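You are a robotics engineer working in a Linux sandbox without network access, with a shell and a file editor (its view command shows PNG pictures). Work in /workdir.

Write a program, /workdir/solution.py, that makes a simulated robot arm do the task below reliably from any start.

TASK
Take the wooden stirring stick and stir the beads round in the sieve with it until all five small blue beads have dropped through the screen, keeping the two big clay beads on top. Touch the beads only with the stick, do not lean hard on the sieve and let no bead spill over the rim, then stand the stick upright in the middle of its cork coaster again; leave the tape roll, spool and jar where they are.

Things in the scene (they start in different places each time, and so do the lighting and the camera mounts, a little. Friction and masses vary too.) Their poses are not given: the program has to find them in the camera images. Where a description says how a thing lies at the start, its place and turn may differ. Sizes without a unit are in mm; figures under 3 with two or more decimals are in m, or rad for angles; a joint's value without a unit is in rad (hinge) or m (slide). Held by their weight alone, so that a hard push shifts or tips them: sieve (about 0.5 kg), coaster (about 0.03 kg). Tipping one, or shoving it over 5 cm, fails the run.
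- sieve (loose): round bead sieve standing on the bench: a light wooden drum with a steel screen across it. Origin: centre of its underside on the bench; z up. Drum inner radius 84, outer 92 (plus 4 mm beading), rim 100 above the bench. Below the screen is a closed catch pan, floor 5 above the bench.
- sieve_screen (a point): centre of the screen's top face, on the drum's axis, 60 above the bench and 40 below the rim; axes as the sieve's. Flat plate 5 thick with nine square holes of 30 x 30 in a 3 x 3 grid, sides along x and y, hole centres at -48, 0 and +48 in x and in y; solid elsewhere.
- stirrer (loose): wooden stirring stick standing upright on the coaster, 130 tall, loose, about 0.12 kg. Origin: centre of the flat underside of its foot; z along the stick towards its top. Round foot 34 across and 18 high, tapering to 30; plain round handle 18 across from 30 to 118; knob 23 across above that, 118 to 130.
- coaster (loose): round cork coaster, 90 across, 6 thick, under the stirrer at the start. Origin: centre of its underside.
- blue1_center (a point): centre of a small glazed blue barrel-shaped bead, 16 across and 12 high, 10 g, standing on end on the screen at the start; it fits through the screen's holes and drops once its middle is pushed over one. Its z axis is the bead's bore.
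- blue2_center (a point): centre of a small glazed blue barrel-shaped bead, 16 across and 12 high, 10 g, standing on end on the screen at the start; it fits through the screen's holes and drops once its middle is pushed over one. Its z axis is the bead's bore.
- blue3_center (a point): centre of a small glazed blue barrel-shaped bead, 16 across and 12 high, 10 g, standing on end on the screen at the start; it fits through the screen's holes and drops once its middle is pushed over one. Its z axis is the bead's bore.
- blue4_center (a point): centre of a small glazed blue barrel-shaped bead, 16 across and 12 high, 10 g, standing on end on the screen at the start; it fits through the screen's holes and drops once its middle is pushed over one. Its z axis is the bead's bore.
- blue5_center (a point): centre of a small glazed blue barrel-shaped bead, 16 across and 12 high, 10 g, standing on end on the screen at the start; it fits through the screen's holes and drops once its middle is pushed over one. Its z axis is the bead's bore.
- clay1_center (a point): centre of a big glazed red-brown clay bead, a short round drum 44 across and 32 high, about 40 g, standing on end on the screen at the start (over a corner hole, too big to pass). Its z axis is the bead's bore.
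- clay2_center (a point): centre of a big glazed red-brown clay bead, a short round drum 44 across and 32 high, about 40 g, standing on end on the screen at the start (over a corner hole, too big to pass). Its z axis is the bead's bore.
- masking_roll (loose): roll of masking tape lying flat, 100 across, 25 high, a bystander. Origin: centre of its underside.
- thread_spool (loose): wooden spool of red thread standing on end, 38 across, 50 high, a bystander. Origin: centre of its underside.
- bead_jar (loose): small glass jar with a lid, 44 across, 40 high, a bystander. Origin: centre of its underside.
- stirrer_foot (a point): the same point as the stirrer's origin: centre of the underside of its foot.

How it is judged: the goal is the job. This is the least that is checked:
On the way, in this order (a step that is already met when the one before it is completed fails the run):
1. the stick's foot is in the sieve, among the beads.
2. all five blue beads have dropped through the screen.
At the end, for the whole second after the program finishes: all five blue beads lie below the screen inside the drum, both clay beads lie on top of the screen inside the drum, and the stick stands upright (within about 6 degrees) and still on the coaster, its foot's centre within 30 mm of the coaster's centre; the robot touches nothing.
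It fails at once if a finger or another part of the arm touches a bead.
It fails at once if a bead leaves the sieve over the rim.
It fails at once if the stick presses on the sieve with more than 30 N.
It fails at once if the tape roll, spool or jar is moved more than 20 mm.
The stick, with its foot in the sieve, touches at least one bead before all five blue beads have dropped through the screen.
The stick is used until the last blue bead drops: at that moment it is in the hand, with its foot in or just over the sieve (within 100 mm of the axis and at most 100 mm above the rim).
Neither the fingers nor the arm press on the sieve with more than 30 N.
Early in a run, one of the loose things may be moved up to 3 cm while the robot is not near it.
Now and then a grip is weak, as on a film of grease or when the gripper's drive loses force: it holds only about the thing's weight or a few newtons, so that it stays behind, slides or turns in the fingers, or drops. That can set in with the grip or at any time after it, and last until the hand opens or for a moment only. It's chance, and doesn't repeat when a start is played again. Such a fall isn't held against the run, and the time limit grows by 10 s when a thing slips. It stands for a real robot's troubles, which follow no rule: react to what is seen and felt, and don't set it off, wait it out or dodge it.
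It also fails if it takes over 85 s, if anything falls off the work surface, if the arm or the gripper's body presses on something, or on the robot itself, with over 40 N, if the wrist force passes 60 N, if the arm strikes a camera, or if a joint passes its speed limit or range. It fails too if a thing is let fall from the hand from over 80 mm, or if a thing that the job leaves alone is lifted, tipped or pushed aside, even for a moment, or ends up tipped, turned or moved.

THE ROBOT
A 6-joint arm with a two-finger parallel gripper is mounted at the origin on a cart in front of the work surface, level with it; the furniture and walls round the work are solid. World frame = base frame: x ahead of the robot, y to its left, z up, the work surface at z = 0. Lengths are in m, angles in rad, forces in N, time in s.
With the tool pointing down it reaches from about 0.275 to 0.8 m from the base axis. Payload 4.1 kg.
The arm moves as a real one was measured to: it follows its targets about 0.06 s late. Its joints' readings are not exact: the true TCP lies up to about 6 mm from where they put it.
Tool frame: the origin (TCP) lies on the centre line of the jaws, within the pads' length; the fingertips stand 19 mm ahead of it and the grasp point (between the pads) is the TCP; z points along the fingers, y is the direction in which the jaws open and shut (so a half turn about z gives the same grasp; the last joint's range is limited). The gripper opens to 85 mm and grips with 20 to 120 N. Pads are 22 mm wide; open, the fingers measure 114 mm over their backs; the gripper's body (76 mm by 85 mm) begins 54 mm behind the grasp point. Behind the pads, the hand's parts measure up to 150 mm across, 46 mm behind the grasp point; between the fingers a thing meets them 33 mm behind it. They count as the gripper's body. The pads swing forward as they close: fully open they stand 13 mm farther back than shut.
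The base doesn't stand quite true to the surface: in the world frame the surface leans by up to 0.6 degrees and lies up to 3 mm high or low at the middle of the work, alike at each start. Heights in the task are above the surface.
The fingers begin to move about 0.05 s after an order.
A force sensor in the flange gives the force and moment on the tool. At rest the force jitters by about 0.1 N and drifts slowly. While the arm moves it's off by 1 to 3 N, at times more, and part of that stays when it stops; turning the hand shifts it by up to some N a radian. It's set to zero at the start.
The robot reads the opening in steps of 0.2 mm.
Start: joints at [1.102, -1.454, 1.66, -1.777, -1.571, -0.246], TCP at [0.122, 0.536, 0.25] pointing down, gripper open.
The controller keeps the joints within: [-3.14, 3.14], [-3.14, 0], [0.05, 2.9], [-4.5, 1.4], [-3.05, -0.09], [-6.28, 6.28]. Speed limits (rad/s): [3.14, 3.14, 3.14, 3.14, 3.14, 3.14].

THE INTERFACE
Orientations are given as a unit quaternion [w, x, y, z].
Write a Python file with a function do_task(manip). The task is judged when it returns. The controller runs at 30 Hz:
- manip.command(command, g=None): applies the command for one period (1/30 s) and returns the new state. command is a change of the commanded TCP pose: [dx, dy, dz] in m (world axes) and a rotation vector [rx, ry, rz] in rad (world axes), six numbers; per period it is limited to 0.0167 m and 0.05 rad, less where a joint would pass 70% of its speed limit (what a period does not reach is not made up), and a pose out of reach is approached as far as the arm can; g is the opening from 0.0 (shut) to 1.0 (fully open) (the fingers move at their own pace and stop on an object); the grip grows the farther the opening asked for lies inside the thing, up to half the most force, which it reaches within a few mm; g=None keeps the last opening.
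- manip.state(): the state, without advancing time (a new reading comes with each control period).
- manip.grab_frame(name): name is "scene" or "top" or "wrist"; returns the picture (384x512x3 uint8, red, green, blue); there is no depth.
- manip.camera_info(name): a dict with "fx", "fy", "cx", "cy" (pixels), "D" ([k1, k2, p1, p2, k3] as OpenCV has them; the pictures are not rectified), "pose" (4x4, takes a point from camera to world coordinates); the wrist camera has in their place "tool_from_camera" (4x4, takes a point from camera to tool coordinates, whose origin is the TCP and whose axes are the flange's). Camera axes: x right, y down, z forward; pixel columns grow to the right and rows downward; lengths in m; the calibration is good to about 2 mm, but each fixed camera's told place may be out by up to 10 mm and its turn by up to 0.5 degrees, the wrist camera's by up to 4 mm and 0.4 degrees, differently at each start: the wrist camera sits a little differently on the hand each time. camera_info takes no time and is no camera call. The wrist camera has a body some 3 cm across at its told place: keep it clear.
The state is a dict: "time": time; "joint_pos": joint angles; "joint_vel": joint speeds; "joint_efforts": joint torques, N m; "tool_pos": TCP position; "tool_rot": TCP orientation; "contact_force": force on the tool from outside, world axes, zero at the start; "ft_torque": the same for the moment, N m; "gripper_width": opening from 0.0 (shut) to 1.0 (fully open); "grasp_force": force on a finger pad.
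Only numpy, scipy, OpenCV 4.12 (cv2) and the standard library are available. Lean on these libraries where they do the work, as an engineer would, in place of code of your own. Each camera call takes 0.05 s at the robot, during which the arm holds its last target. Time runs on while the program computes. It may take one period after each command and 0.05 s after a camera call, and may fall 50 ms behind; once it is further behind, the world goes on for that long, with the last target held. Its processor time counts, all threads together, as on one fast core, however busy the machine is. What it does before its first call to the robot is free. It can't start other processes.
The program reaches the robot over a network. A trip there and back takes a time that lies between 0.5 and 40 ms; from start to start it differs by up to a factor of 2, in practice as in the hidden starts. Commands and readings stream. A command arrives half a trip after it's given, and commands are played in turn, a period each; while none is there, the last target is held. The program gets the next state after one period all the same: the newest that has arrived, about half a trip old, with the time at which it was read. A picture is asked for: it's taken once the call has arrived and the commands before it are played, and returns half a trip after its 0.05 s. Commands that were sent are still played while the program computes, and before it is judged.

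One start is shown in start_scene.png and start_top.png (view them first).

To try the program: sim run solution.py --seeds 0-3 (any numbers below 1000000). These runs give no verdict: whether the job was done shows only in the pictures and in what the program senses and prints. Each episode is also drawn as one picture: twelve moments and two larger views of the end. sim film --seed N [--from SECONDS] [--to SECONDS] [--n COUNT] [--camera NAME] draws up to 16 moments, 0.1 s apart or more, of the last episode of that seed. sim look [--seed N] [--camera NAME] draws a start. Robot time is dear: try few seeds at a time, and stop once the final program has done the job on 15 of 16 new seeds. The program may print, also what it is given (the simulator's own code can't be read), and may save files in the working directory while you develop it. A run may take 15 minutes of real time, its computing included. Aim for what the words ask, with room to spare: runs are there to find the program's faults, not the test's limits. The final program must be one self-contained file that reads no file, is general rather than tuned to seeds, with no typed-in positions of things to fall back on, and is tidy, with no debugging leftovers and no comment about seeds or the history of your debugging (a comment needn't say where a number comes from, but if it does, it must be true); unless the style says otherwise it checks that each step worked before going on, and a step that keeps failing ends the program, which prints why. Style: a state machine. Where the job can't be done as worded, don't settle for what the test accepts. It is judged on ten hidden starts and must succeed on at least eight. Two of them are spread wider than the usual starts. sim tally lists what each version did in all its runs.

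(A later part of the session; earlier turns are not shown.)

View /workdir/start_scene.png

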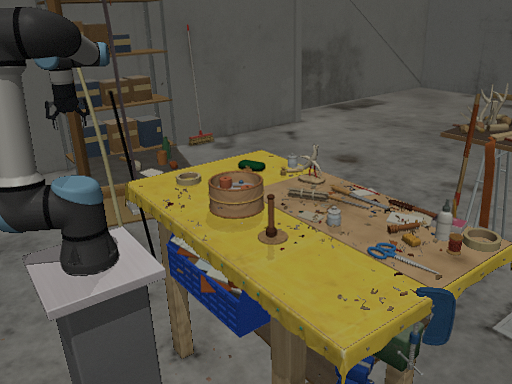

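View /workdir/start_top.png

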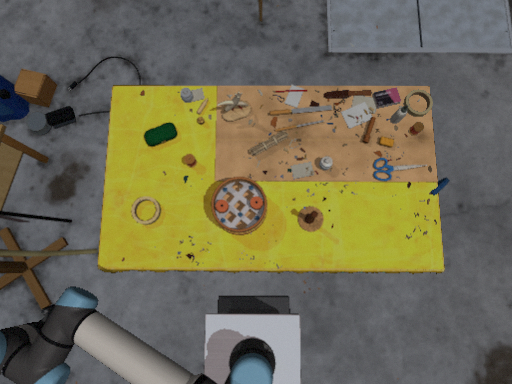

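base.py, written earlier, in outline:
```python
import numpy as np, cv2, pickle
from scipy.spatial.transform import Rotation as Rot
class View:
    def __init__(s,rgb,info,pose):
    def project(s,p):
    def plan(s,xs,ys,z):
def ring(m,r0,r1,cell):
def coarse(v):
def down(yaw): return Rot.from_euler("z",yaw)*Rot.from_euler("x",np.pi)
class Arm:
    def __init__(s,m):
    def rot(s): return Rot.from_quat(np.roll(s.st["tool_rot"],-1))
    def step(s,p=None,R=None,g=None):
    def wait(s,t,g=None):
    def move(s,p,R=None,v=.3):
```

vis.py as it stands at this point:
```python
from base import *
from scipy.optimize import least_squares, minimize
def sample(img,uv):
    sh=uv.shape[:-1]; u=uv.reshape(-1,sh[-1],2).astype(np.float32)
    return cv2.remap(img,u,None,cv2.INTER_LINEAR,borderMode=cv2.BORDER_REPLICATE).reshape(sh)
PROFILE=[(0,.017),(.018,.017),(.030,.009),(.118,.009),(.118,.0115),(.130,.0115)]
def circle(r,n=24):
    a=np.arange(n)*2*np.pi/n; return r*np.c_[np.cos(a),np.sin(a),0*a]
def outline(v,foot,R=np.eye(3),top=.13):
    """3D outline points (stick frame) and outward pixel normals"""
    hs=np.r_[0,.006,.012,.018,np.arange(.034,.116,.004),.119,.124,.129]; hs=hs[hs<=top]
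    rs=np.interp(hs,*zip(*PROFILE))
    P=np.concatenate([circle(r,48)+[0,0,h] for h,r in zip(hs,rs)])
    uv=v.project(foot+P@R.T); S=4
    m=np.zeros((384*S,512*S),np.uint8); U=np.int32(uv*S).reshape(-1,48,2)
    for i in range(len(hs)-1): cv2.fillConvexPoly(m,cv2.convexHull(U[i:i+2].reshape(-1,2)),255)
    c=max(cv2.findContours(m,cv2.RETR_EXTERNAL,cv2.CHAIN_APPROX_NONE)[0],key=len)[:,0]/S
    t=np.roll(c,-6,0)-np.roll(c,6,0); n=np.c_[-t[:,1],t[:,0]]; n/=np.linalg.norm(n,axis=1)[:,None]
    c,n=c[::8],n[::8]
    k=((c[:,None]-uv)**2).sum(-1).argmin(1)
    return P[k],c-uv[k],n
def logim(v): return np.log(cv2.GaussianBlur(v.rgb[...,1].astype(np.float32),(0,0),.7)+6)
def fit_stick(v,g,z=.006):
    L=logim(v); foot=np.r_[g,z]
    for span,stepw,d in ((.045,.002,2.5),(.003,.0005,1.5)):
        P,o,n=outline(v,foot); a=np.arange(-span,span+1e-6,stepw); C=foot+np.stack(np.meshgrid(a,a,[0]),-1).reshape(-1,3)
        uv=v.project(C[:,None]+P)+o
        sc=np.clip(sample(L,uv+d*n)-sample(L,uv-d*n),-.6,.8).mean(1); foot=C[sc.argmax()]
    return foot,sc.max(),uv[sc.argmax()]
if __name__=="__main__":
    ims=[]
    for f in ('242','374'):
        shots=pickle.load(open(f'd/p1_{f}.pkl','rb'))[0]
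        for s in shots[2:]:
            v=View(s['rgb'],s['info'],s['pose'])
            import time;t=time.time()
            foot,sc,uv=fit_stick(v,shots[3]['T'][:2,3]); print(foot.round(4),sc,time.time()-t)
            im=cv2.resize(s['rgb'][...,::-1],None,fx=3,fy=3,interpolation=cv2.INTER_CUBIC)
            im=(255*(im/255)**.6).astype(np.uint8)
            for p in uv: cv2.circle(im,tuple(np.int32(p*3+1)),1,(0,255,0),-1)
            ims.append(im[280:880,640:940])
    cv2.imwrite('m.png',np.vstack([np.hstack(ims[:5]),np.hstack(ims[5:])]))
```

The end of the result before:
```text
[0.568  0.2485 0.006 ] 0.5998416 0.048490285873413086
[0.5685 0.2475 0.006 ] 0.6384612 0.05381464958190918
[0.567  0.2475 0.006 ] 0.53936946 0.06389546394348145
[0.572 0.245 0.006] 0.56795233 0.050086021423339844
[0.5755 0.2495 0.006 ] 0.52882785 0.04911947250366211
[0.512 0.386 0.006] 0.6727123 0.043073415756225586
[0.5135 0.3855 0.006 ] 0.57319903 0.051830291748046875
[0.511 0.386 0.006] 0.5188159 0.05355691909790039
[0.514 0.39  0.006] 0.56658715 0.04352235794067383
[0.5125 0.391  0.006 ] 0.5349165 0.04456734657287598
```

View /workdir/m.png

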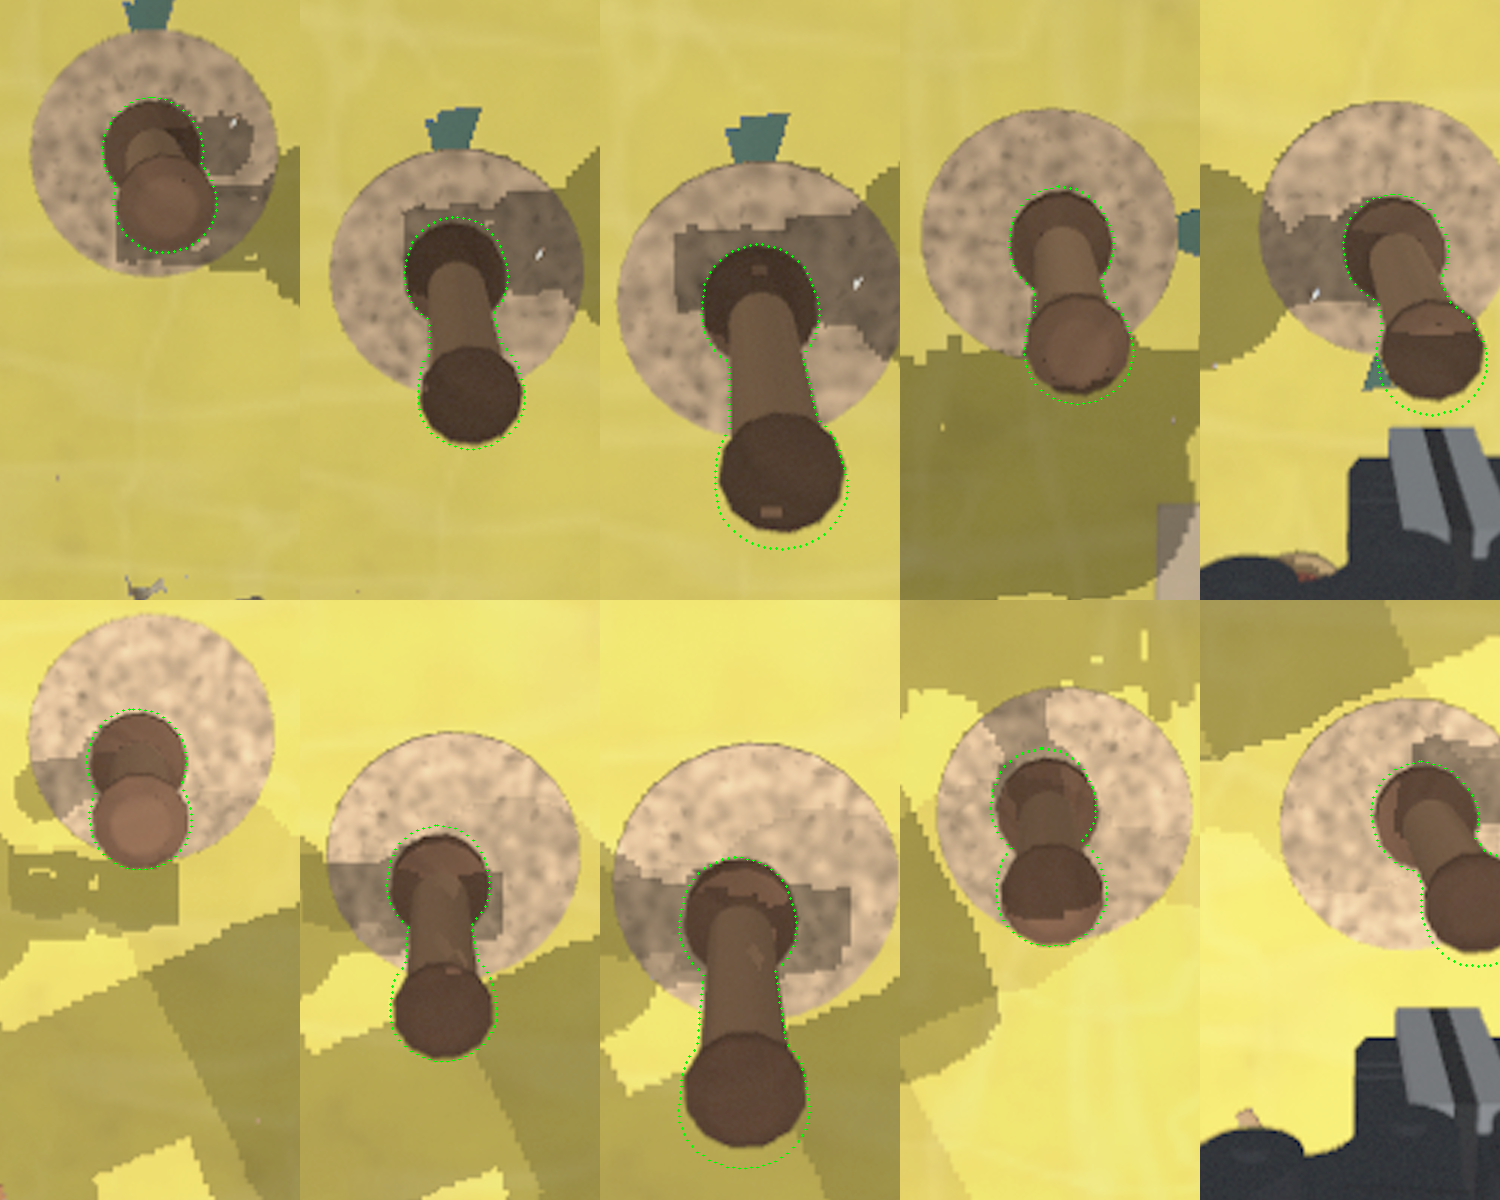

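```bash
cd /workdir; sed -i 's/(.118,.009),(.118,.0115),(.130,.0115)/(.117,.009),(.120,.0115),(.125,.0115),(.130,.007)/; s/\.119,\.124,\.129/.120,.125,.130/' vis.py
python3 - <<'E'
s=open('vis.py').read(); s=s[:s.index('if __name__')]
s+='''
def hole_depth(p):
    q=np.abs(p-np.clip(np.round(p/.048),-1,1)*.048)
    return .015-q.max(-1)
def rot2(a): return np.array([[np.cos(a),-np.sin(a)],[np.sin(a),np.cos(a)]])
def masks(rgb):
    r,g,b=[rgb[...,i].astype(np.float32) for i in range(3)]
    t=(b-r)/(b+r+1)
    return t
def fit_sieve(v,g):
    t=masks(v.rgb); steel=((t>-.09)&(t<.17)&(v.rgb.max(-1)>35)).astype(np.float32)
    c=.002; a=np.arange(-.14,.14,c); X,Y=np.meshgrid(a+g[0],a+g[1],indexing="ij")
    plan=sample(cv2.GaussianBlur(steel,(0,0),1),v.project(np.dstack([X,Y,0*X+.06])))
    k=np.arange(-48,49)*c; P=np.dstack(np.meshgrid(k,k,indexing="ij")); r=np.linalg.norm(P,axis=-1)
    best=(-1,)
    for yaw in np.radians(np.arange(0,90,5)):
        T=((hole_depth(P@rot2(yaw))<0)&(r<.084)).astype(np.float32)
        _,sc,_,(j,i)=cv2.minMaxLoc(cv2.matchTemplate(plan,T,cv2.TM_CCOEFF_NORMED))
        if sc>best[0]: best=(sc,X[i+48,0],Y[0,j+48],.06,yaw)
    k=np.arange(-.09,.09,.0015); P=np.dstack(np.meshgrid(k,k)).reshape(-1,2)
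    d=np.maximum(hole_depth(P),np.linalg.norm(P,axis=1)-.084); P,d=P[abs(d)<.004],d[abs(d)<.004]
    want=np.clip(.5-d/.005,0,1); soft=cv2.GaussianBlur(steel,(0,0),2)
    from scipy.ndimage import map_coordinates
    def res(q):
        uv=v.project(np.c_[P@rot2(q[3]).T+q[:2],np.full(len(P),q[2])])
        return map_coordinates(soft,uv.T[::-1],order=1)-want
    o=least_squares(res,best[1:],x_scale=[.001,.001,.003,.02],loss="cauchy",f_scale=.25,max_nfev=15)
    return o.x,best[0]
def draw(v,q):
    im=cv2.resize(v.rgb[...,::-1],None,fx=3,fy=3,interpolation=cv2.INTER_CUBIC)
    def pl(P,z):
        uv=v.project(np.c_[P@rot2(q[3]).T+q[:2],np.full(len(P),q[2]+z)]); cv2.polylines(im,[np.int32(uv*3+1)],True,(0,255,0))
    for x in (-.048,0,.048):
        for y in (-.048,0,.048): pl(np.array([[1,1],[1,-1],[-1,-1],[-1,1]])*.015+[x,y],0)
    pl(circle(.084,60)[:,:2],0); pl(circle(.084,60)[:,:2],.04)
    return im
'''
open('vis.py','w').write(s)
E
cat > t3.py <<'E'
from vis import *
import time
ims=[]
for f in ('242','374'):
    s=pickle.load(open(f'd/p1_{f}.pkl','rb'))[0][1]; v=View(s['rgb'],s['info'],s['pose'])
    t=time.time(); q,sc=fit_sieve(v,s['T'][:2,3]+[.06,0]); print(q,sc,time.time()-t)
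    ims.append(np.vstack([draw(v,q)[:720,440:1160],cv2.resize(cv2.applyColorMap(np.uint8(np.clip(masks(v.rgb)*250+128,0,255)),cv2.COLORMAP_TURBO),None,fx=3,fy=3)[:720,440:1160]]))
cv2.imwrite('m.png',np.hstack(ims))
E
python3 t3.py
```

View /workdir/m.png

```text
[ 0.5122474  -0.05195208  0.05636751  0.50161308] 0.7974455952644348 0.11888718605041504
[0.5136196  0.00594517 0.05439718 1.50077083] 0.7966666221618652 0.10161662101745605
```

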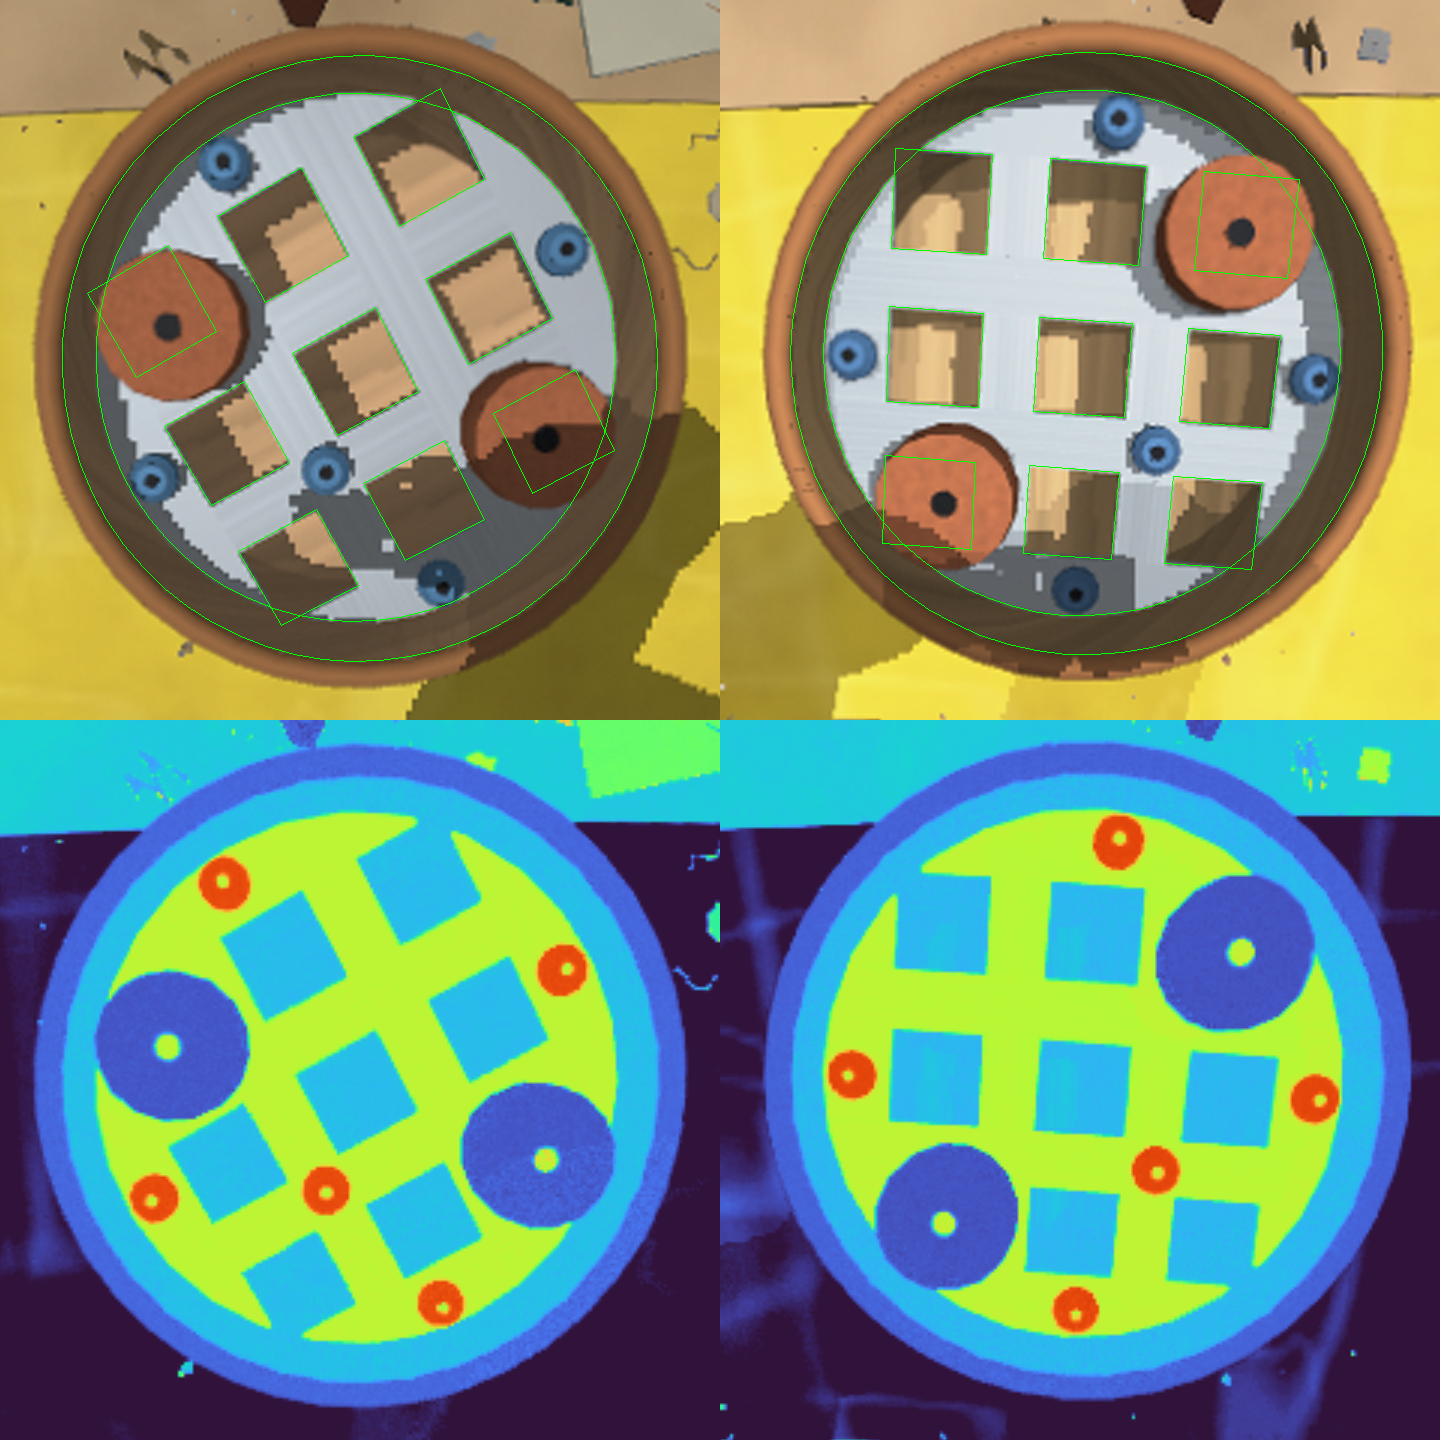

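```bash
cd /workdir; (cat base.py; grep -v "^from base" vis.py) > probe.py; cat >> probe.py <<'E'
def do_task(m):
    np.set_printoptions(precision=4,suppress=True)
    a=Arm(m); sv,co,_,_=coarse(a.view("top")); print(sv,co)
    F=lambda:np.array(a.st["contact_force"])
    a.move([co[0],co[1],.18],down(0)); a.wait(.2,.6); foot,sc,_=fit_stick(a.view("wrist","stick"),co); print(foot,sc)
    x,y=foot[:2]
    a.move([x,y,.115]); a.wait(.3,.35); a.wait(.3); a.view("wrist","pre"); f0=F()
    while a.p[2]>.085 and F()[2]-f0[2]<2: a.step(a.p-[0,0,.0003])
    print("stop",a.st["tool_pos"],F()-f0)
    z=max(a.st["tool_pos"][2]+.002,.097)
    a.move([x,y,z]); a.wait(.8,0); print("grip",a.st["gripper_width"]*85,a.st["grasp_force"],F()-f0); a.view("wrist","grip")
    L=z-.006
    a.move([x,y,L+.125]); a.wait(.2); print("lift",F()-f0);a.view("wrist","lift")
    look=np.array([sv[0]-.075,sv[1],L+.125])
    a.move(look); a.wait(.2); q,sc=fit_sieve(a.view("wrist","sieve"),sv); print(q,sc)
    a.move([q[0],q[1],L+.125]); a.move([q[0],q[1],L+q[2]+.012]); a.wait(.2); f0=F()
    while a.p[2]>L+q[2]-.01 and F()[2]-f0[2]<2: a.step(a.p-[0,0,.0002])
    zt=a.st["tool_pos"][2]; print("touch",a.st["time"],zt-L,F()-f0)
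    a.move([q[0],q[1],zt+.004]); a.wait(.2); a.view("wrist","in"); f0=F()
    th=0;r=0
    def lap(rt,turns):
        nonlocal th,r
        end=th+turns*2*np.pi
        while th<end:
            r+=np.clip(rt-r,-.0012,.0012); th+=.07*DT/max(r,.02)
            a.step([q[0]+r*np.cos(th),q[1]+r*np.sin(th),zt+.004])
            if np.linalg.norm(F()-f0)>12: print("jam",a.st["time"]); break
    for k in range(2):
        print("t",a.st["time"])
        lap(.021,1.2); lap(.060,1.2); a.wait(.2); a.view("wrist","in")
        a.move([*a.p[:2],L+.125]); a.move(look); a.wait(.2); q,sc=fit_sieve(a.view("wrist","sieve"),sv); print(q,sc)
        break
    a.move([x,y,L+.125]); a.move([x,y,z+.003]); a.move([x,y,z]);a.wait(.6,.6); a.move([x,y,.2])
    pickle.dump((a.shots,a.log),open(f"d/p2_{int(co[1]*1000)}.pkl","wb"))
E
sim run probe.py --seeds 0-1; ls d
```

```text
seed 0: ran (29.95 s, 0.11 s of it while the program computed)
  peaks (forces smoothed over 0.04 s; joint_speed as a share of its limit): {'wrist_N': 5.46, 'joint_speed': 0.22}
  printed:
    [ 0.52  -0.058] [0.576 0.242]
    [0.5675 0.2475 0.006 ] 0.74862224
    stop [0.5675 0.2475 0.0855] [ 0.5921  0.3121 -0.1673]
    grip 16.71036299765808 51.69361431064317 [-0.2712 -0.7863  2.4039]
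    lift [ 0.2398 -0.5691 -1.4676]
    [ 0.5124 -0.0519  0.0564  0.5022] 0.7721734642982483
    touch 14.9 0.05810068493217374 [-1.5198 -0.9973  2.6607]
    t 15.325
    [ 0.5123 -0.0519  0.0566  0.5022] 0.8198791742324829
seed 1: ran (29.27 s)
  peaks (forces smoothed over 0.04 s; joint_speed as a share of its limit): {'wrist_N': 3.9, 'joint_speed': 0.31}
  printed:
    [ 0.492 -0.062] [ 0.444 -0.242]
    [ 0.4435 -0.247   0.006 ] 0.607218
    stop [ 0.4435 -0.247   0.0856] [0.2598 0.0078 0.1103]
    grip 16.71036299765808 56.34897178300889 [-0.1974  1.0983  2.2882]
    lift [ 0.5258 -0.4121 -1.9127]
    [ 0.4984 -0.0655  0.0549  1.3749] 0.7428022027015686
    touch 15.0167 0.06058417521474088 [-0.747  -0.2759  3.4687]
    t 15.45
    [ 0.4906 -0.0604  0.0551  1.4775] 0.7905623316764832
seed 0 drawn, picture: /workdir/pics/film_5_0.png
seed 1 drawn, picture: /workdir/pics/film_5_1.png
2 run
p1_242.pkl
p1_374.pkl
p2_-241.pkl
p2_242.pkl
probe0.pkl
```

```bash
cd /workdir; python3 -c "
import cv2,numpy as np,pickle
ims=[s['rgb'][...,::-1] for f in ('242','-241') for s in pickle.load(open(f'd/p2_{f}.pkl','rb'))[0][3:]]
print(len(ims))
cv2.imwrite('m.png',np.vstack([np.hstack(ims[i:i+3]) for i in range(0,12,3)]))
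np.set_printoptions(precision=2,suppress=True,linewidth=200)
for f in ('242','-241'):
  L=np.array(pickle.load(open(f'd/p2_{f}.pkl','rb'))[1]); L[:,1:7]*=1000
  print(L[(L[:,0]>14.6)&(L[:,0]<15.3)][:,[0,3,6,7,8,9,10,11]])
  print(L[(L[:,0]>15.3)&(L[:,0]<25)][::4][:,[0,1,2,7,8,9,10,11,12,13,14]])
"; python3 -c "import matplotlib"
```

View /workdir/m.png

View /workdir/pics/film_5_1.png

```text
12
[[ 14.63 150.16 150.63   5.13  -6.49  -1.05  -0.2   -0.18]
 [ 14.67 149.96 150.41   5.23  -6.26  -0.84  -0.2   -0.18]
 [ 14.7  149.76 150.22   5.29  -6.22  -0.94  -0.22  -0.17]
 [ 14.73 149.56 150.     5.23  -6.16  -0.93  -0.2   -0.18]
 [ 14.77 149.36 149.82   5.34  -5.98  -0.81  -0.2   -0.18]
 [ 14.8  149.16 149.6    5.04  -6.28  -0.73  -0.22  -0.12]
 [ 14.83 148.96 149.42   4.58  -6.37  -0.27  -0.26  -0.06]
 [ 14.87 148.76 149.26   4.37  -6.5    0.45  -0.32   0.05]
 [ 14.9  148.56 149.1    4.    -6.95   1.64  -0.42   0.16]
 [ 14.93 149.22 148.93   3.85  -7.08   2.65  -0.48   0.28]
 [ 14.97 150.83 148.87   3.57  -7.23   3.54  -0.54   0.35]
 [ 15.   152.44 149.03   4.45  -7.32  -0.9   -0.56   0.05]
 [ 15.03 153.1  149.78   5.12  -6.28  -1.82  -0.19  -0.17]
 [ 15.07 153.1  151.12   4.88  -5.92  -0.68  -0.19  -0.16]
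 [ 15.1  153.1  152.34   5.14  -5.6    0.06  -0.21  -0.19]
 [ 15.13 153.1  153.     4.78  -5.97  -0.43  -0.23  -0.19]
 [ 15.17 153.1  153.13   4.74  -6.06  -0.86  -0.21  -0.19]
 [ 15.2  153.1  153.13   4.81  -6.35  -1.05  -0.21  -0.15]
 [ 15.23 153.1  153.1    5.11  -6.45  -1.18  -0.2   -0.16]]
[[  15.36  513.62  -51.75    5.08   -6.31   -1.12   -0.2    -0.16   -0.08    0.2    51.85]
 [  15.49  517.44  -48.59    4.83   -6.59   -0.84   -0.27   -0.18   -0.08    0.2    51.85]
 [  15.62  517.8   -42.52    6.46   -6.18   -1.05   -0.23   -0.25   -0.06    0.2    51.85]
 [  15.76  513.27  -36.32    6.41   -6.02   -1.31   -0.2    -0.24   -0.06    0.2    51.85]
 [  15.89  504.29  -33.19    6.09   -5.72   -1.33   -0.14   -0.22   -0.08    0.2    51.85]
 [  16.02  496.59  -38.11    5.41   -5.97   -0.97   -0.11   -0.15   -0.08    0.2    51.83]
 [  16.16  492.2   -46.26    5.14   -5.7    -1.2    -0.18   -0.15   -0.08    0.2    51.83]
 [  16.29  491.74  -55.5     5.07   -6.33   -1.15   -0.19   -0.1    -0.05    0.2    51.83]
 [  16.43  495.3   -64.05    4.35   -6.48   -1.13   -0.2    -0.12   -0.06    0.2    51.83]
 [  16.56  502.19  -70.23    4.57   -6.37   -1.26   -0.23   -0.15   -0.06    0.2    51.83]
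 [  16.69  511.07  -72.85    4.1    -5.75   -1.17   -0.23   -0.15   -0.03    0.2    51.82]
 [  16.82  520.21  -71.4     5.48   -6.04   -0.56   -0.26   -0.19   -0.07    0.2    51.83]
 [  16.96  527.84  -66.15    4.88   -7.     -1.26   -0.26   -0.2    -0.07    0.2    51.83]
 [  17.09  532.48  -58.14    5.55   -6.56   -0.39   -0.24   -0.2    -0.06    0.2    51.83]
 [  17.23  533.22  -48.91    5.69   -6.75   -1.3    -0.24   -0.22   -0.07    0.2    51.83]
 [  17.36  529.92  -40.27    5.25   -6.65   -1.31   -0.21   -0.23   -0.06    0.2    51.83]
 [  17.49  523.22  -33.88    5.82   -6.1    -1.72   -0.18   -0.22   -0.07    0.2    51.83]
 [  17.62  514.67  -29.81    5.58   -5.29   -1.77   -0.16   -0.18   -0.05    0.2    51.85]
 [  17.76  505.22  -25.87    5.1    -5.82   -1.31   -0.17   -0.18   -0.07    0.2    51.85]
 [  17.89  494.95  -25.33    5.98   -4.89   -1.23   -0.16   -0.2    -0.07    0.2    51.85]
 [  18.02  484.92  -27.75    5.3    -5.87   -1.16   -0.17   -0.2    -0.08    0.2    51.85]
 [  18.16  475.79  -32.62    5.09   -5.96   -1.62   -0.16   -0.16   -0.07    0.2    51.85]
 [  18.29  467.95  -39.4     5.98   -5.98   -0.9    -0.18   -0.18   -0.07    0.2    51.85]
 [  18.43  461.61  -47.61    4.73   -5.51   -0.49   -0.2    -0.13   -0.07    0.2    51.85]
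 [  18.56  456.85  -56.85    4.32   -5.73   -0.33   -0.21   -0.16   -0.08    0.2    51.84]
 [  18.69  454.27  -66.63    4.95   -5.68   -1.29   -0.19   -0.14   -0.09    0.19   54.89]
 [  18.82  457.25  -75.46    4.87   -4.94   -1.12   -0.19   -0.15   -0.07    0.19   56.24]
 [  18.96  461.57  -83.73    5.34   -5.67   -1.04   -0.16   -0.19   -0.04    0.19   56.25]
 [  19.09  467.12  -91.22    4.82   -6.17   -1.51   -0.14   -0.15   -0.07    0.19   56.25]
 [  19.23  473.76  -97.77    4.66   -5.56   -0.54   -0.18   -0.15   -0.05    0.19   56.23]
 [  19.36  481.33 -103.2     4.35   -6.57   -2.26   -0.22   -0.12   -0.07    0.19   56.23]
 [  19.49  489.65 -107.4     5.18   -6.17   -1.1    -0.19   -0.1    -0.06    0.19   58.64]
 [  19.62  498.53 -110.26    4.93   -5.58   -1.07   -0.19   -0.13   -0.05    0.19   59.44]
 [  19.76  507.74 -111.71    4.64   -6.29   -1.13   -0.22   -0.13   -0.06    0.19   59.44]
 [  19.89  517.06 -111.71    4.37   -6.39   -1.13   -0.23   -0.12   -0.08    0.19   59.44]
 [  20.02  526.28 -110.27    4.98   -6.28   -1.13   -0.23   -0.15   -0.06    0.19   59.44]
 [  20.16  535.15 -107.42    5.11   -6.95   -0.97   -0.25   -0.15   -0.07    0.19   60.28]
 [  20.29  543.48 -103.23    5.     -6.29   -0.88   -0.23   -0.14   -0.07    0.19   60.67]
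 [  20.43  551.06  -97.8     5.26   -6.29   -1.32   -0.25   -0.15   -0.07    0.19   60.65]
 [  20.56  557.71  -91.26    5.29   -6.25   -1.21   -0.25   -0.18   -0.07    0.19   60.65]
 [  20.69  563.26  -83.77    5.69   -6.34   -1.36   -0.25   -0.16   -0.07    0.19   60.63]
 [  20.82  567.58  -75.51    4.8    -6.76   -0.96   -0.24   -0.17   -0.08    0.19   60.63]
 [  20.96  570.58  -66.68    5.6    -6.64   -0.85   -0.24   -0.2    -0.05    0.19   60.61]
 [  21.09  572.17  -57.49    5.94   -6.61   -1.15   -0.25   -0.2    -0.07    0.19   60.61]
 [  21.23  572.31  -48.17    6.45   -7.13   -0.72   -0.35   -0.25   -0.06    0.19   60.56]
 [  21.36  571.01  -38.94    5.42   -6.4    -0.25   -0.29   -0.2    -0.07    0.19   60.56]
 [  21.49  568.3   -30.02    5.01   -6.39   -1.37   -0.25   -0.21   -0.06    0.19   60.56]
 [  21.62  564.23  -21.62    5.8    -6.56   -1.18   -0.32   -0.24   -0.08    0.19   61.3 ]
 [  21.76  558.92  -13.96    5.82   -5.6    -0.61   -0.23   -0.23   -0.06    0.19   61.49]
 [  21.89  552.48   -7.22    5.7    -6.82   -1.22   -0.27   -0.26   -0.07    0.19   61.49]
 [  22.02  545.08   -1.55    5.6    -6.08   -0.87   -0.24   -0.27   -0.06    0.19   61.49]
 [  22.16  536.88    2.9     5.23   -5.87   -1.56   -0.22   -0.27   -0.07    0.19   61.49]
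 [  22.29  528.1     6.02    5.82   -6.01   -1.06   -0.23   -0.31   -0.07    0.19   61.95]
 [  22.43  518.94    7.75    5.92   -5.74   -0.93   -0.22   -0.27   -0.05    0.19   62.12]
 [  22.56  509.62    8.04    5.7    -6.32   -1.01   -0.2    -0.24   -0.08    0.19   62.12]
 [  22.69  500.37    6.88    5.8    -5.98   -0.73   -0.17   -0.35   -0.06    0.19   62.12]
 [  22.82  491.4     4.3     5.85   -4.92   -1.36   -0.15   -0.24   -0.06    0.19   62.12]
 [  22.96  482.95    0.37    4.95   -5.55   -1.45   -0.17   -0.25   -0.07    0.19   62.12]
 [  23.09  475.21   -4.83    5.41   -5.74   -1.01   -0.15   -0.26   -0.06    0.19   62.13]
 [  23.23  468.37  -11.16    4.79   -5.14   -0.81   -0.13   -0.21   -0.06    0.19   62.12]
 [  23.36  462.59  -18.48    5.62   -5.3    -1.11   -0.1    -0.23   -0.06    0.19   62.11]
 [  23.49  460.15  -22.46    4.61   -6.35   -0.92   -0.36   -0.06   -0.07    0.19   62.11]
 [  23.62  460.15  -22.46    5.67   -6.09   -1.19   -0.15   -0.21   -0.08    0.19   62.11]
 [  23.86  460.15  -22.46    5.61   -5.9    -3.02   -0.2    -0.17   -0.07    0.19   62.11]
 [  23.99  460.15  -22.46    5.03   -6.27   -2.1    -0.23   -0.19   -0.07    0.19   62.1 ]
 [  24.12  460.15  -22.46    5.72   -5.67   -0.77   -0.2    -0.17   -0.07    0.19   62.1 ]
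 [  24.26  458.94  -25.28    6.11   -5.54    0.25   -0.12   -0.22   -0.06    0.19   62.1 ]
 [  24.39  451.5   -42.76    5.09   -4.43   -1.23   -0.04   -0.22   -0.07    0.19   62.1 ]
 [  24.52  445.31  -57.28    4.5    -7.7    -0.34   -0.32   -0.1    -0.04    0.19   62.1 ]
 [  24.66  445.    -58.      4.83   -6.09   -0.93   -0.28   -0.14   -0.06    0.19   62.1 ]
 [  24.94  445.11  -57.72    5.09   -5.72   -1.15   -0.17   -0.16   -0.06    0.19   62.1 ]]
[[ 14.62 153.51 153.92  -5.42   0.62  -1.44   0.     0.03]
 [ 14.65 153.31 153.74  -5.37   0.26  -1.18   0.01   0.02]
 [ 14.68 153.11 153.55  -5.37   0.5   -1.28   0.01   0.03]
 [ 14.72 152.91 153.34  -5.4    0.36  -1.12   0.01   0.02]
 [ 14.75 152.71 153.13  -5.15   0.24  -1.33   0.01   0.04]
 [ 14.78 152.51 152.94  -5.27   0.23  -1.12   0.02   0.04]
 [ 14.82 152.31 152.74  -5.38   0.2   -1.31   0.01   0.03]
 [ 14.85 152.11 152.53  -5.44   0.56  -0.97   0.02   0.04]
 [ 14.88 151.91 152.33  -5.23   0.53  -1.11   0.     0.03]
 [ 14.92 151.71 152.14  -5.53   0.74  -1.21   0.     0.01]
 [ 14.95 151.51 151.98  -5.53   0.4   -1.23   0.     0.02]
 [ 14.98 151.31 151.75  -5.34   0.49  -1.04  -0.     0.02]
 [ 15.02 151.11 151.58  -5.88   0.05   1.98   0.09   0.16]
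 [ 15.05 151.77 151.49  -6.63   0.88   3.89   0.18   0.33]
 [ 15.08 153.35 151.43  -6.57   0.51   5.02   0.21   0.41]
 [ 15.12 154.93 151.62  -6.     0.38  -0.54   0.07   0.12]
 [ 15.15 155.58 152.32  -5.7   -0.12  -2.39   0.01   0.06]
 [ 15.18 155.58 153.62  -5.51   0.21  -1.78   0.     0.05]
 [ 15.22 155.58 154.82  -5.61   0.37  -1.26   0.01   0.04]
 [ 15.25 155.58 155.46  -5.22   0.49  -1.44   0.03   0.03]
 [ 15.28 155.58 155.58  -5.38   0.35  -1.89   0.     0.05]]
[[  15.32  498.44  -65.53   -5.18    0.63   -2.07    0.01    0.04   -0.02    0.2    56.57]
 [  15.55  501.82  -64.3    -6.16    0.21   -1.8    -0.02    0.15   -0.03    0.2    56.57]
 [  15.68  504.19  -59.41   -5.4     0.3    -1.9    -0.05   -0.01   -0.02    0.2    56.57]
 [  15.82  502.18  -52.87   -5.02    0.11   -2.15   -0.     -0.05   -0.04    0.2    56.57]
 [  15.95  495.23  -47.82   -4.68   -0.02   -1.22    0.03   -0.05   -0.02    0.2    56.57]
 [  16.08  486.03  -48.59   -5.27    0.22   -1.88    0.1    -0.01   -0.03    0.2    56.61]
 [  16.22  479.95  -55.58   -5.68    0.32   -1.54   -0.01   -0.03   -0.03    0.2    56.66]
 [  16.35  477.47  -64.49   -5.98    0.22   -1.44    0.03    0.09   -0.03    0.2    56.69]
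 [  16.48  479.06  -73.61   -6.18    0.22   -1.73    0.01    0.07   -0.02    0.2    56.72]
 [  16.62  484.42  -81.16   -5.39    0.55   -1.28   -0.      0.09   -0.03    0.2    56.71]
 [  16.75  492.5   -85.67   -6.13    0.43   -1.06   -0.03    0.08   -0.02    0.2    56.71]
 [  16.88  501.74  -86.27   -5.46   -0.17   -1.37   -0.05    0.06   -0.05    0.2    56.71]
 [  17.02  510.33  -82.84   -5.25   -0.17   -1.26   -0.06    0.01   -0.02    0.2    56.71]
 [  17.15  516.62  -76.04   -4.84    0.61   -1.53   -0.03   -0.     -0.04    0.2    56.71]
 [  17.28  519.37  -67.21   -4.69   -0.41   -1.5    -0.01   -0.03   -0.04    0.2    56.71]
 [  17.42  518.06  -58.04   -5.17   -0.04   -1.73    0.02   -0.02   -0.01    0.2    56.71]
 [  17.55  512.94  -50.34   -4.8     0.74   -1.95    0.05   -0.02   -0.02    0.2    56.71]
 [  17.68  504.99  -45.58   -5.45    0.51   -1.42    0.05   -0.     -0.02    0.2    56.71]
 [  17.82  496.15  -41.04   -5.04    0.03   -1.98   -0.04    0.03   -0.02    0.2    56.71]
 [  17.95  486.12  -38.84   -5.11    0.59   -1.82    0.04    0.02   -0.03    0.2    56.71]
 [  18.08  475.87  -39.84   -3.58   -0.25   -1.76   -0.27   -0.35   -0.02    0.2    56.84]
 [  18.22  466.22  -43.55   -3.85   -0.47   -1.1    -0.25   -0.34   -0.04    0.2    56.84]
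 [  18.35  457.7   -49.44   -3.95   -0.1    -1.37   -0.32   -0.31   -0.03    0.2    56.85]
 [  18.48  450.6   -56.99   -4.64   -0.39   -1.33   -0.3    -0.28   -0.04    0.2    56.86]
 [  18.62  445.04  -65.77   -5.17    0.89   -1.39    0.01    0.07   -0.01    0.2    56.8 ]
 [  18.75  441.08  -75.38   -5.37    0.4    -0.78    0.03    0.04   -0.01    0.2    56.82]
 [  18.88  441.6   -84.74   -6.22    0.05   -0.91   -0.03    0.16   -0.03    0.2    56.82]
 [  19.02  445.26  -93.32   -5.78    0.41   -1.42    0.01    0.06    0.      0.2    56.81]
 [  19.15  450.21 -101.22   -5.77   -0.2    -2.11   -0.01    0.04   -0.03    0.2    56.81]
 [  19.28  456.32 -108.26   -4.92    0.39   -1.92   -0.02    0.06   -0.03    0.2    59.33]
 [  19.42  463.45 -114.27   -5.58    0.31   -1.44   -0.      0.04   -0.03    0.2    59.51]
 [  19.55  471.42 -119.1    -5.61    0.24   -1.45    0.06    0.08   -0.01    0.2    59.48]
 [  19.68  480.05 -122.64   -6.68   -0.21   -1.32    0.01    0.05   -0.02    0.2    59.4 ]
 [  19.82  489.12 -124.8    -5.19   -0.04   -1.41    0.01    0.06   -0.03    0.2    59.41]
 [  19.95  498.42 -125.53   -6.23    1.64   -1.43    0.46    0.25   -0.04    0.2    59.43]
 [  20.08  507.71 -124.81   -7.1     1.44   -1.43    0.34    0.31   -0.01    0.2    59.46]
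 [  20.22  516.78 -122.66   -6.93    1.78   -1.26    0.36    0.35   -0.03    0.2    60.09]
 [  20.35  525.41 -119.13   -6.3     1.27   -1.48    0.39    0.38   -0.03    0.2    60.59]
 [  20.48  533.39 -114.3    -6.54    0.73   -1.92    0.24    0.42   -0.04    0.2    60.62]
 [  20.62  540.52 -108.3    -7.13    0.18   -1.84    0.26    0.42   -0.04    0.2    60.6 ]
 [  20.75  546.64 -101.26   -6.99    0.35   -1.7     0.13    0.48   -0.07    0.2    60.63]
 [  20.88  551.6   -93.36   -6.96   -0.44   -1.72    0.09    0.34   -0.03    0.2    60.64]
 [  21.02  555.27  -84.79   -6.6    -0.03   -1.17    0.04    0.49   -0.02    0.2    60.64]
 [  21.15  557.56  -75.75   -5.52   -0.25   -2.3    -0.1     0.15   -0.03    0.2    60.63]
 [  21.28  558.43  -66.47   -6.46   -0.14   -1.9    -0.11    0.53   -0.04    0.2    60.65]
 [  21.42  557.86  -57.16   -5.01    0.2    -1.01   -0.02   -0.01    0.01    0.2    60.72]
 [  21.55  555.84  -48.06   -6.15    0.04   -1.19   -0.16    0.27   -0.01    0.2    60.63]
 [  21.68  552.44  -39.38   -4.64    0.03   -0.86    0.     -0.01   -0.01    0.2    60.68]
 [  21.82  547.74  -31.33   -4.85    0.37   -0.83   -0.     -0.02   -0.03    0.19   63.25]
 [  21.95  541.84  -24.1    -4.9     0.1    -1.85   -0.     -0.02   -0.03    0.19   63.73]
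 [  22.08  534.9   -17.88   -4.72    0.2    -1.44    0.      0.     -0.02    0.19   63.76]
 [  22.22  527.08  -12.81   -4.54    0.34   -1.14    0.01   -0.03   -0.01    0.19   63.75]
 [  22.35  518.56   -9.01   -5.26   -0.05   -0.89    0.04   -0.01   -0.02    0.19   63.75]
 [  22.48  509.56   -6.57   -4.86   -0.03   -1.1     0.03    0.     -0.03    0.19   63.75]
 [  22.62  500.3    -5.56   -4.49    0.44   -1.26    0.06   -0.09   -0.02    0.19   63.73]
 [  22.75  490.98   -6.     -4.17    0.42   -1.62    0.14   -0.14   -0.02    0.19   63.72]
 [  22.88  481.85   -7.87   -4.82    1.08   -1.32    0.1    -0.03   -0.02    0.19   63.73]
 [  23.02  473.12  -11.14   -4.81    1.15   -1.44    0.07   -0.02   -0.03    0.19   63.77]
 [  23.15  464.99  -15.72   -5.35    0.5    -1.61    0.03    0.07   -0.      0.19   64.79]
 [  23.28  457.68  -21.5    -5.61    1.13   -0.86    0.06    0.05   -0.01    0.19   67.02]
 [  23.42  451.35  -28.35   -5.18    1.11   -1.32    0.09    0.02   -0.02    0.19   68.2 ]
 [  23.55  446.16  -36.09   -5.38    0.8    -1.28    0.07    0.06   -0.01    0.19   68.2 ]
 [  23.68  446.16  -36.09   -5.44    0.42   -1.61   -0.01    0.08   -0.01    0.19   68.18]
 [  23.91  446.16  -36.09   -4.96    0.44   -1.81    0.02    0.02   -0.01    0.19   68.17]
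 [  24.04  446.16  -36.09   -4.93    0.8    -3.32    0.01    0.03   -0.03    0.19   68.17]
 [  24.18  446.16  -36.09   -5.41    0.4    -0.44    0.      0.02   -0.02    0.19   68.17]
 [  24.31  446.16  -36.09   -4.66   -0.34    0.19   -0.01    0.01   -0.03    0.19   68.16]
 [  24.44  437.64  -43.67   -3.73    1.63   -1.36    0.19   -0.18   -0.03    0.19   68.17]
 [  24.57  422.03  -57.53   -5.31    0.19   -1.87    0.03    0.03   -0.01    0.19   68.17]
 [  24.71  417.    -62.     -6.72   -0.24   -1.59   -0.19    0.25   -0.02    0.19   68.16]
 [  24.84  417.    -62.     -5.35    0.34   -1.18    0.01    0.02   -0.03    0.19   68.17]]
Traceback (most recent call last):
  File "<string>", line 1, in <module>
    import matplotlib
ModuleNotFoundError: No module named 'matplotlib'
```

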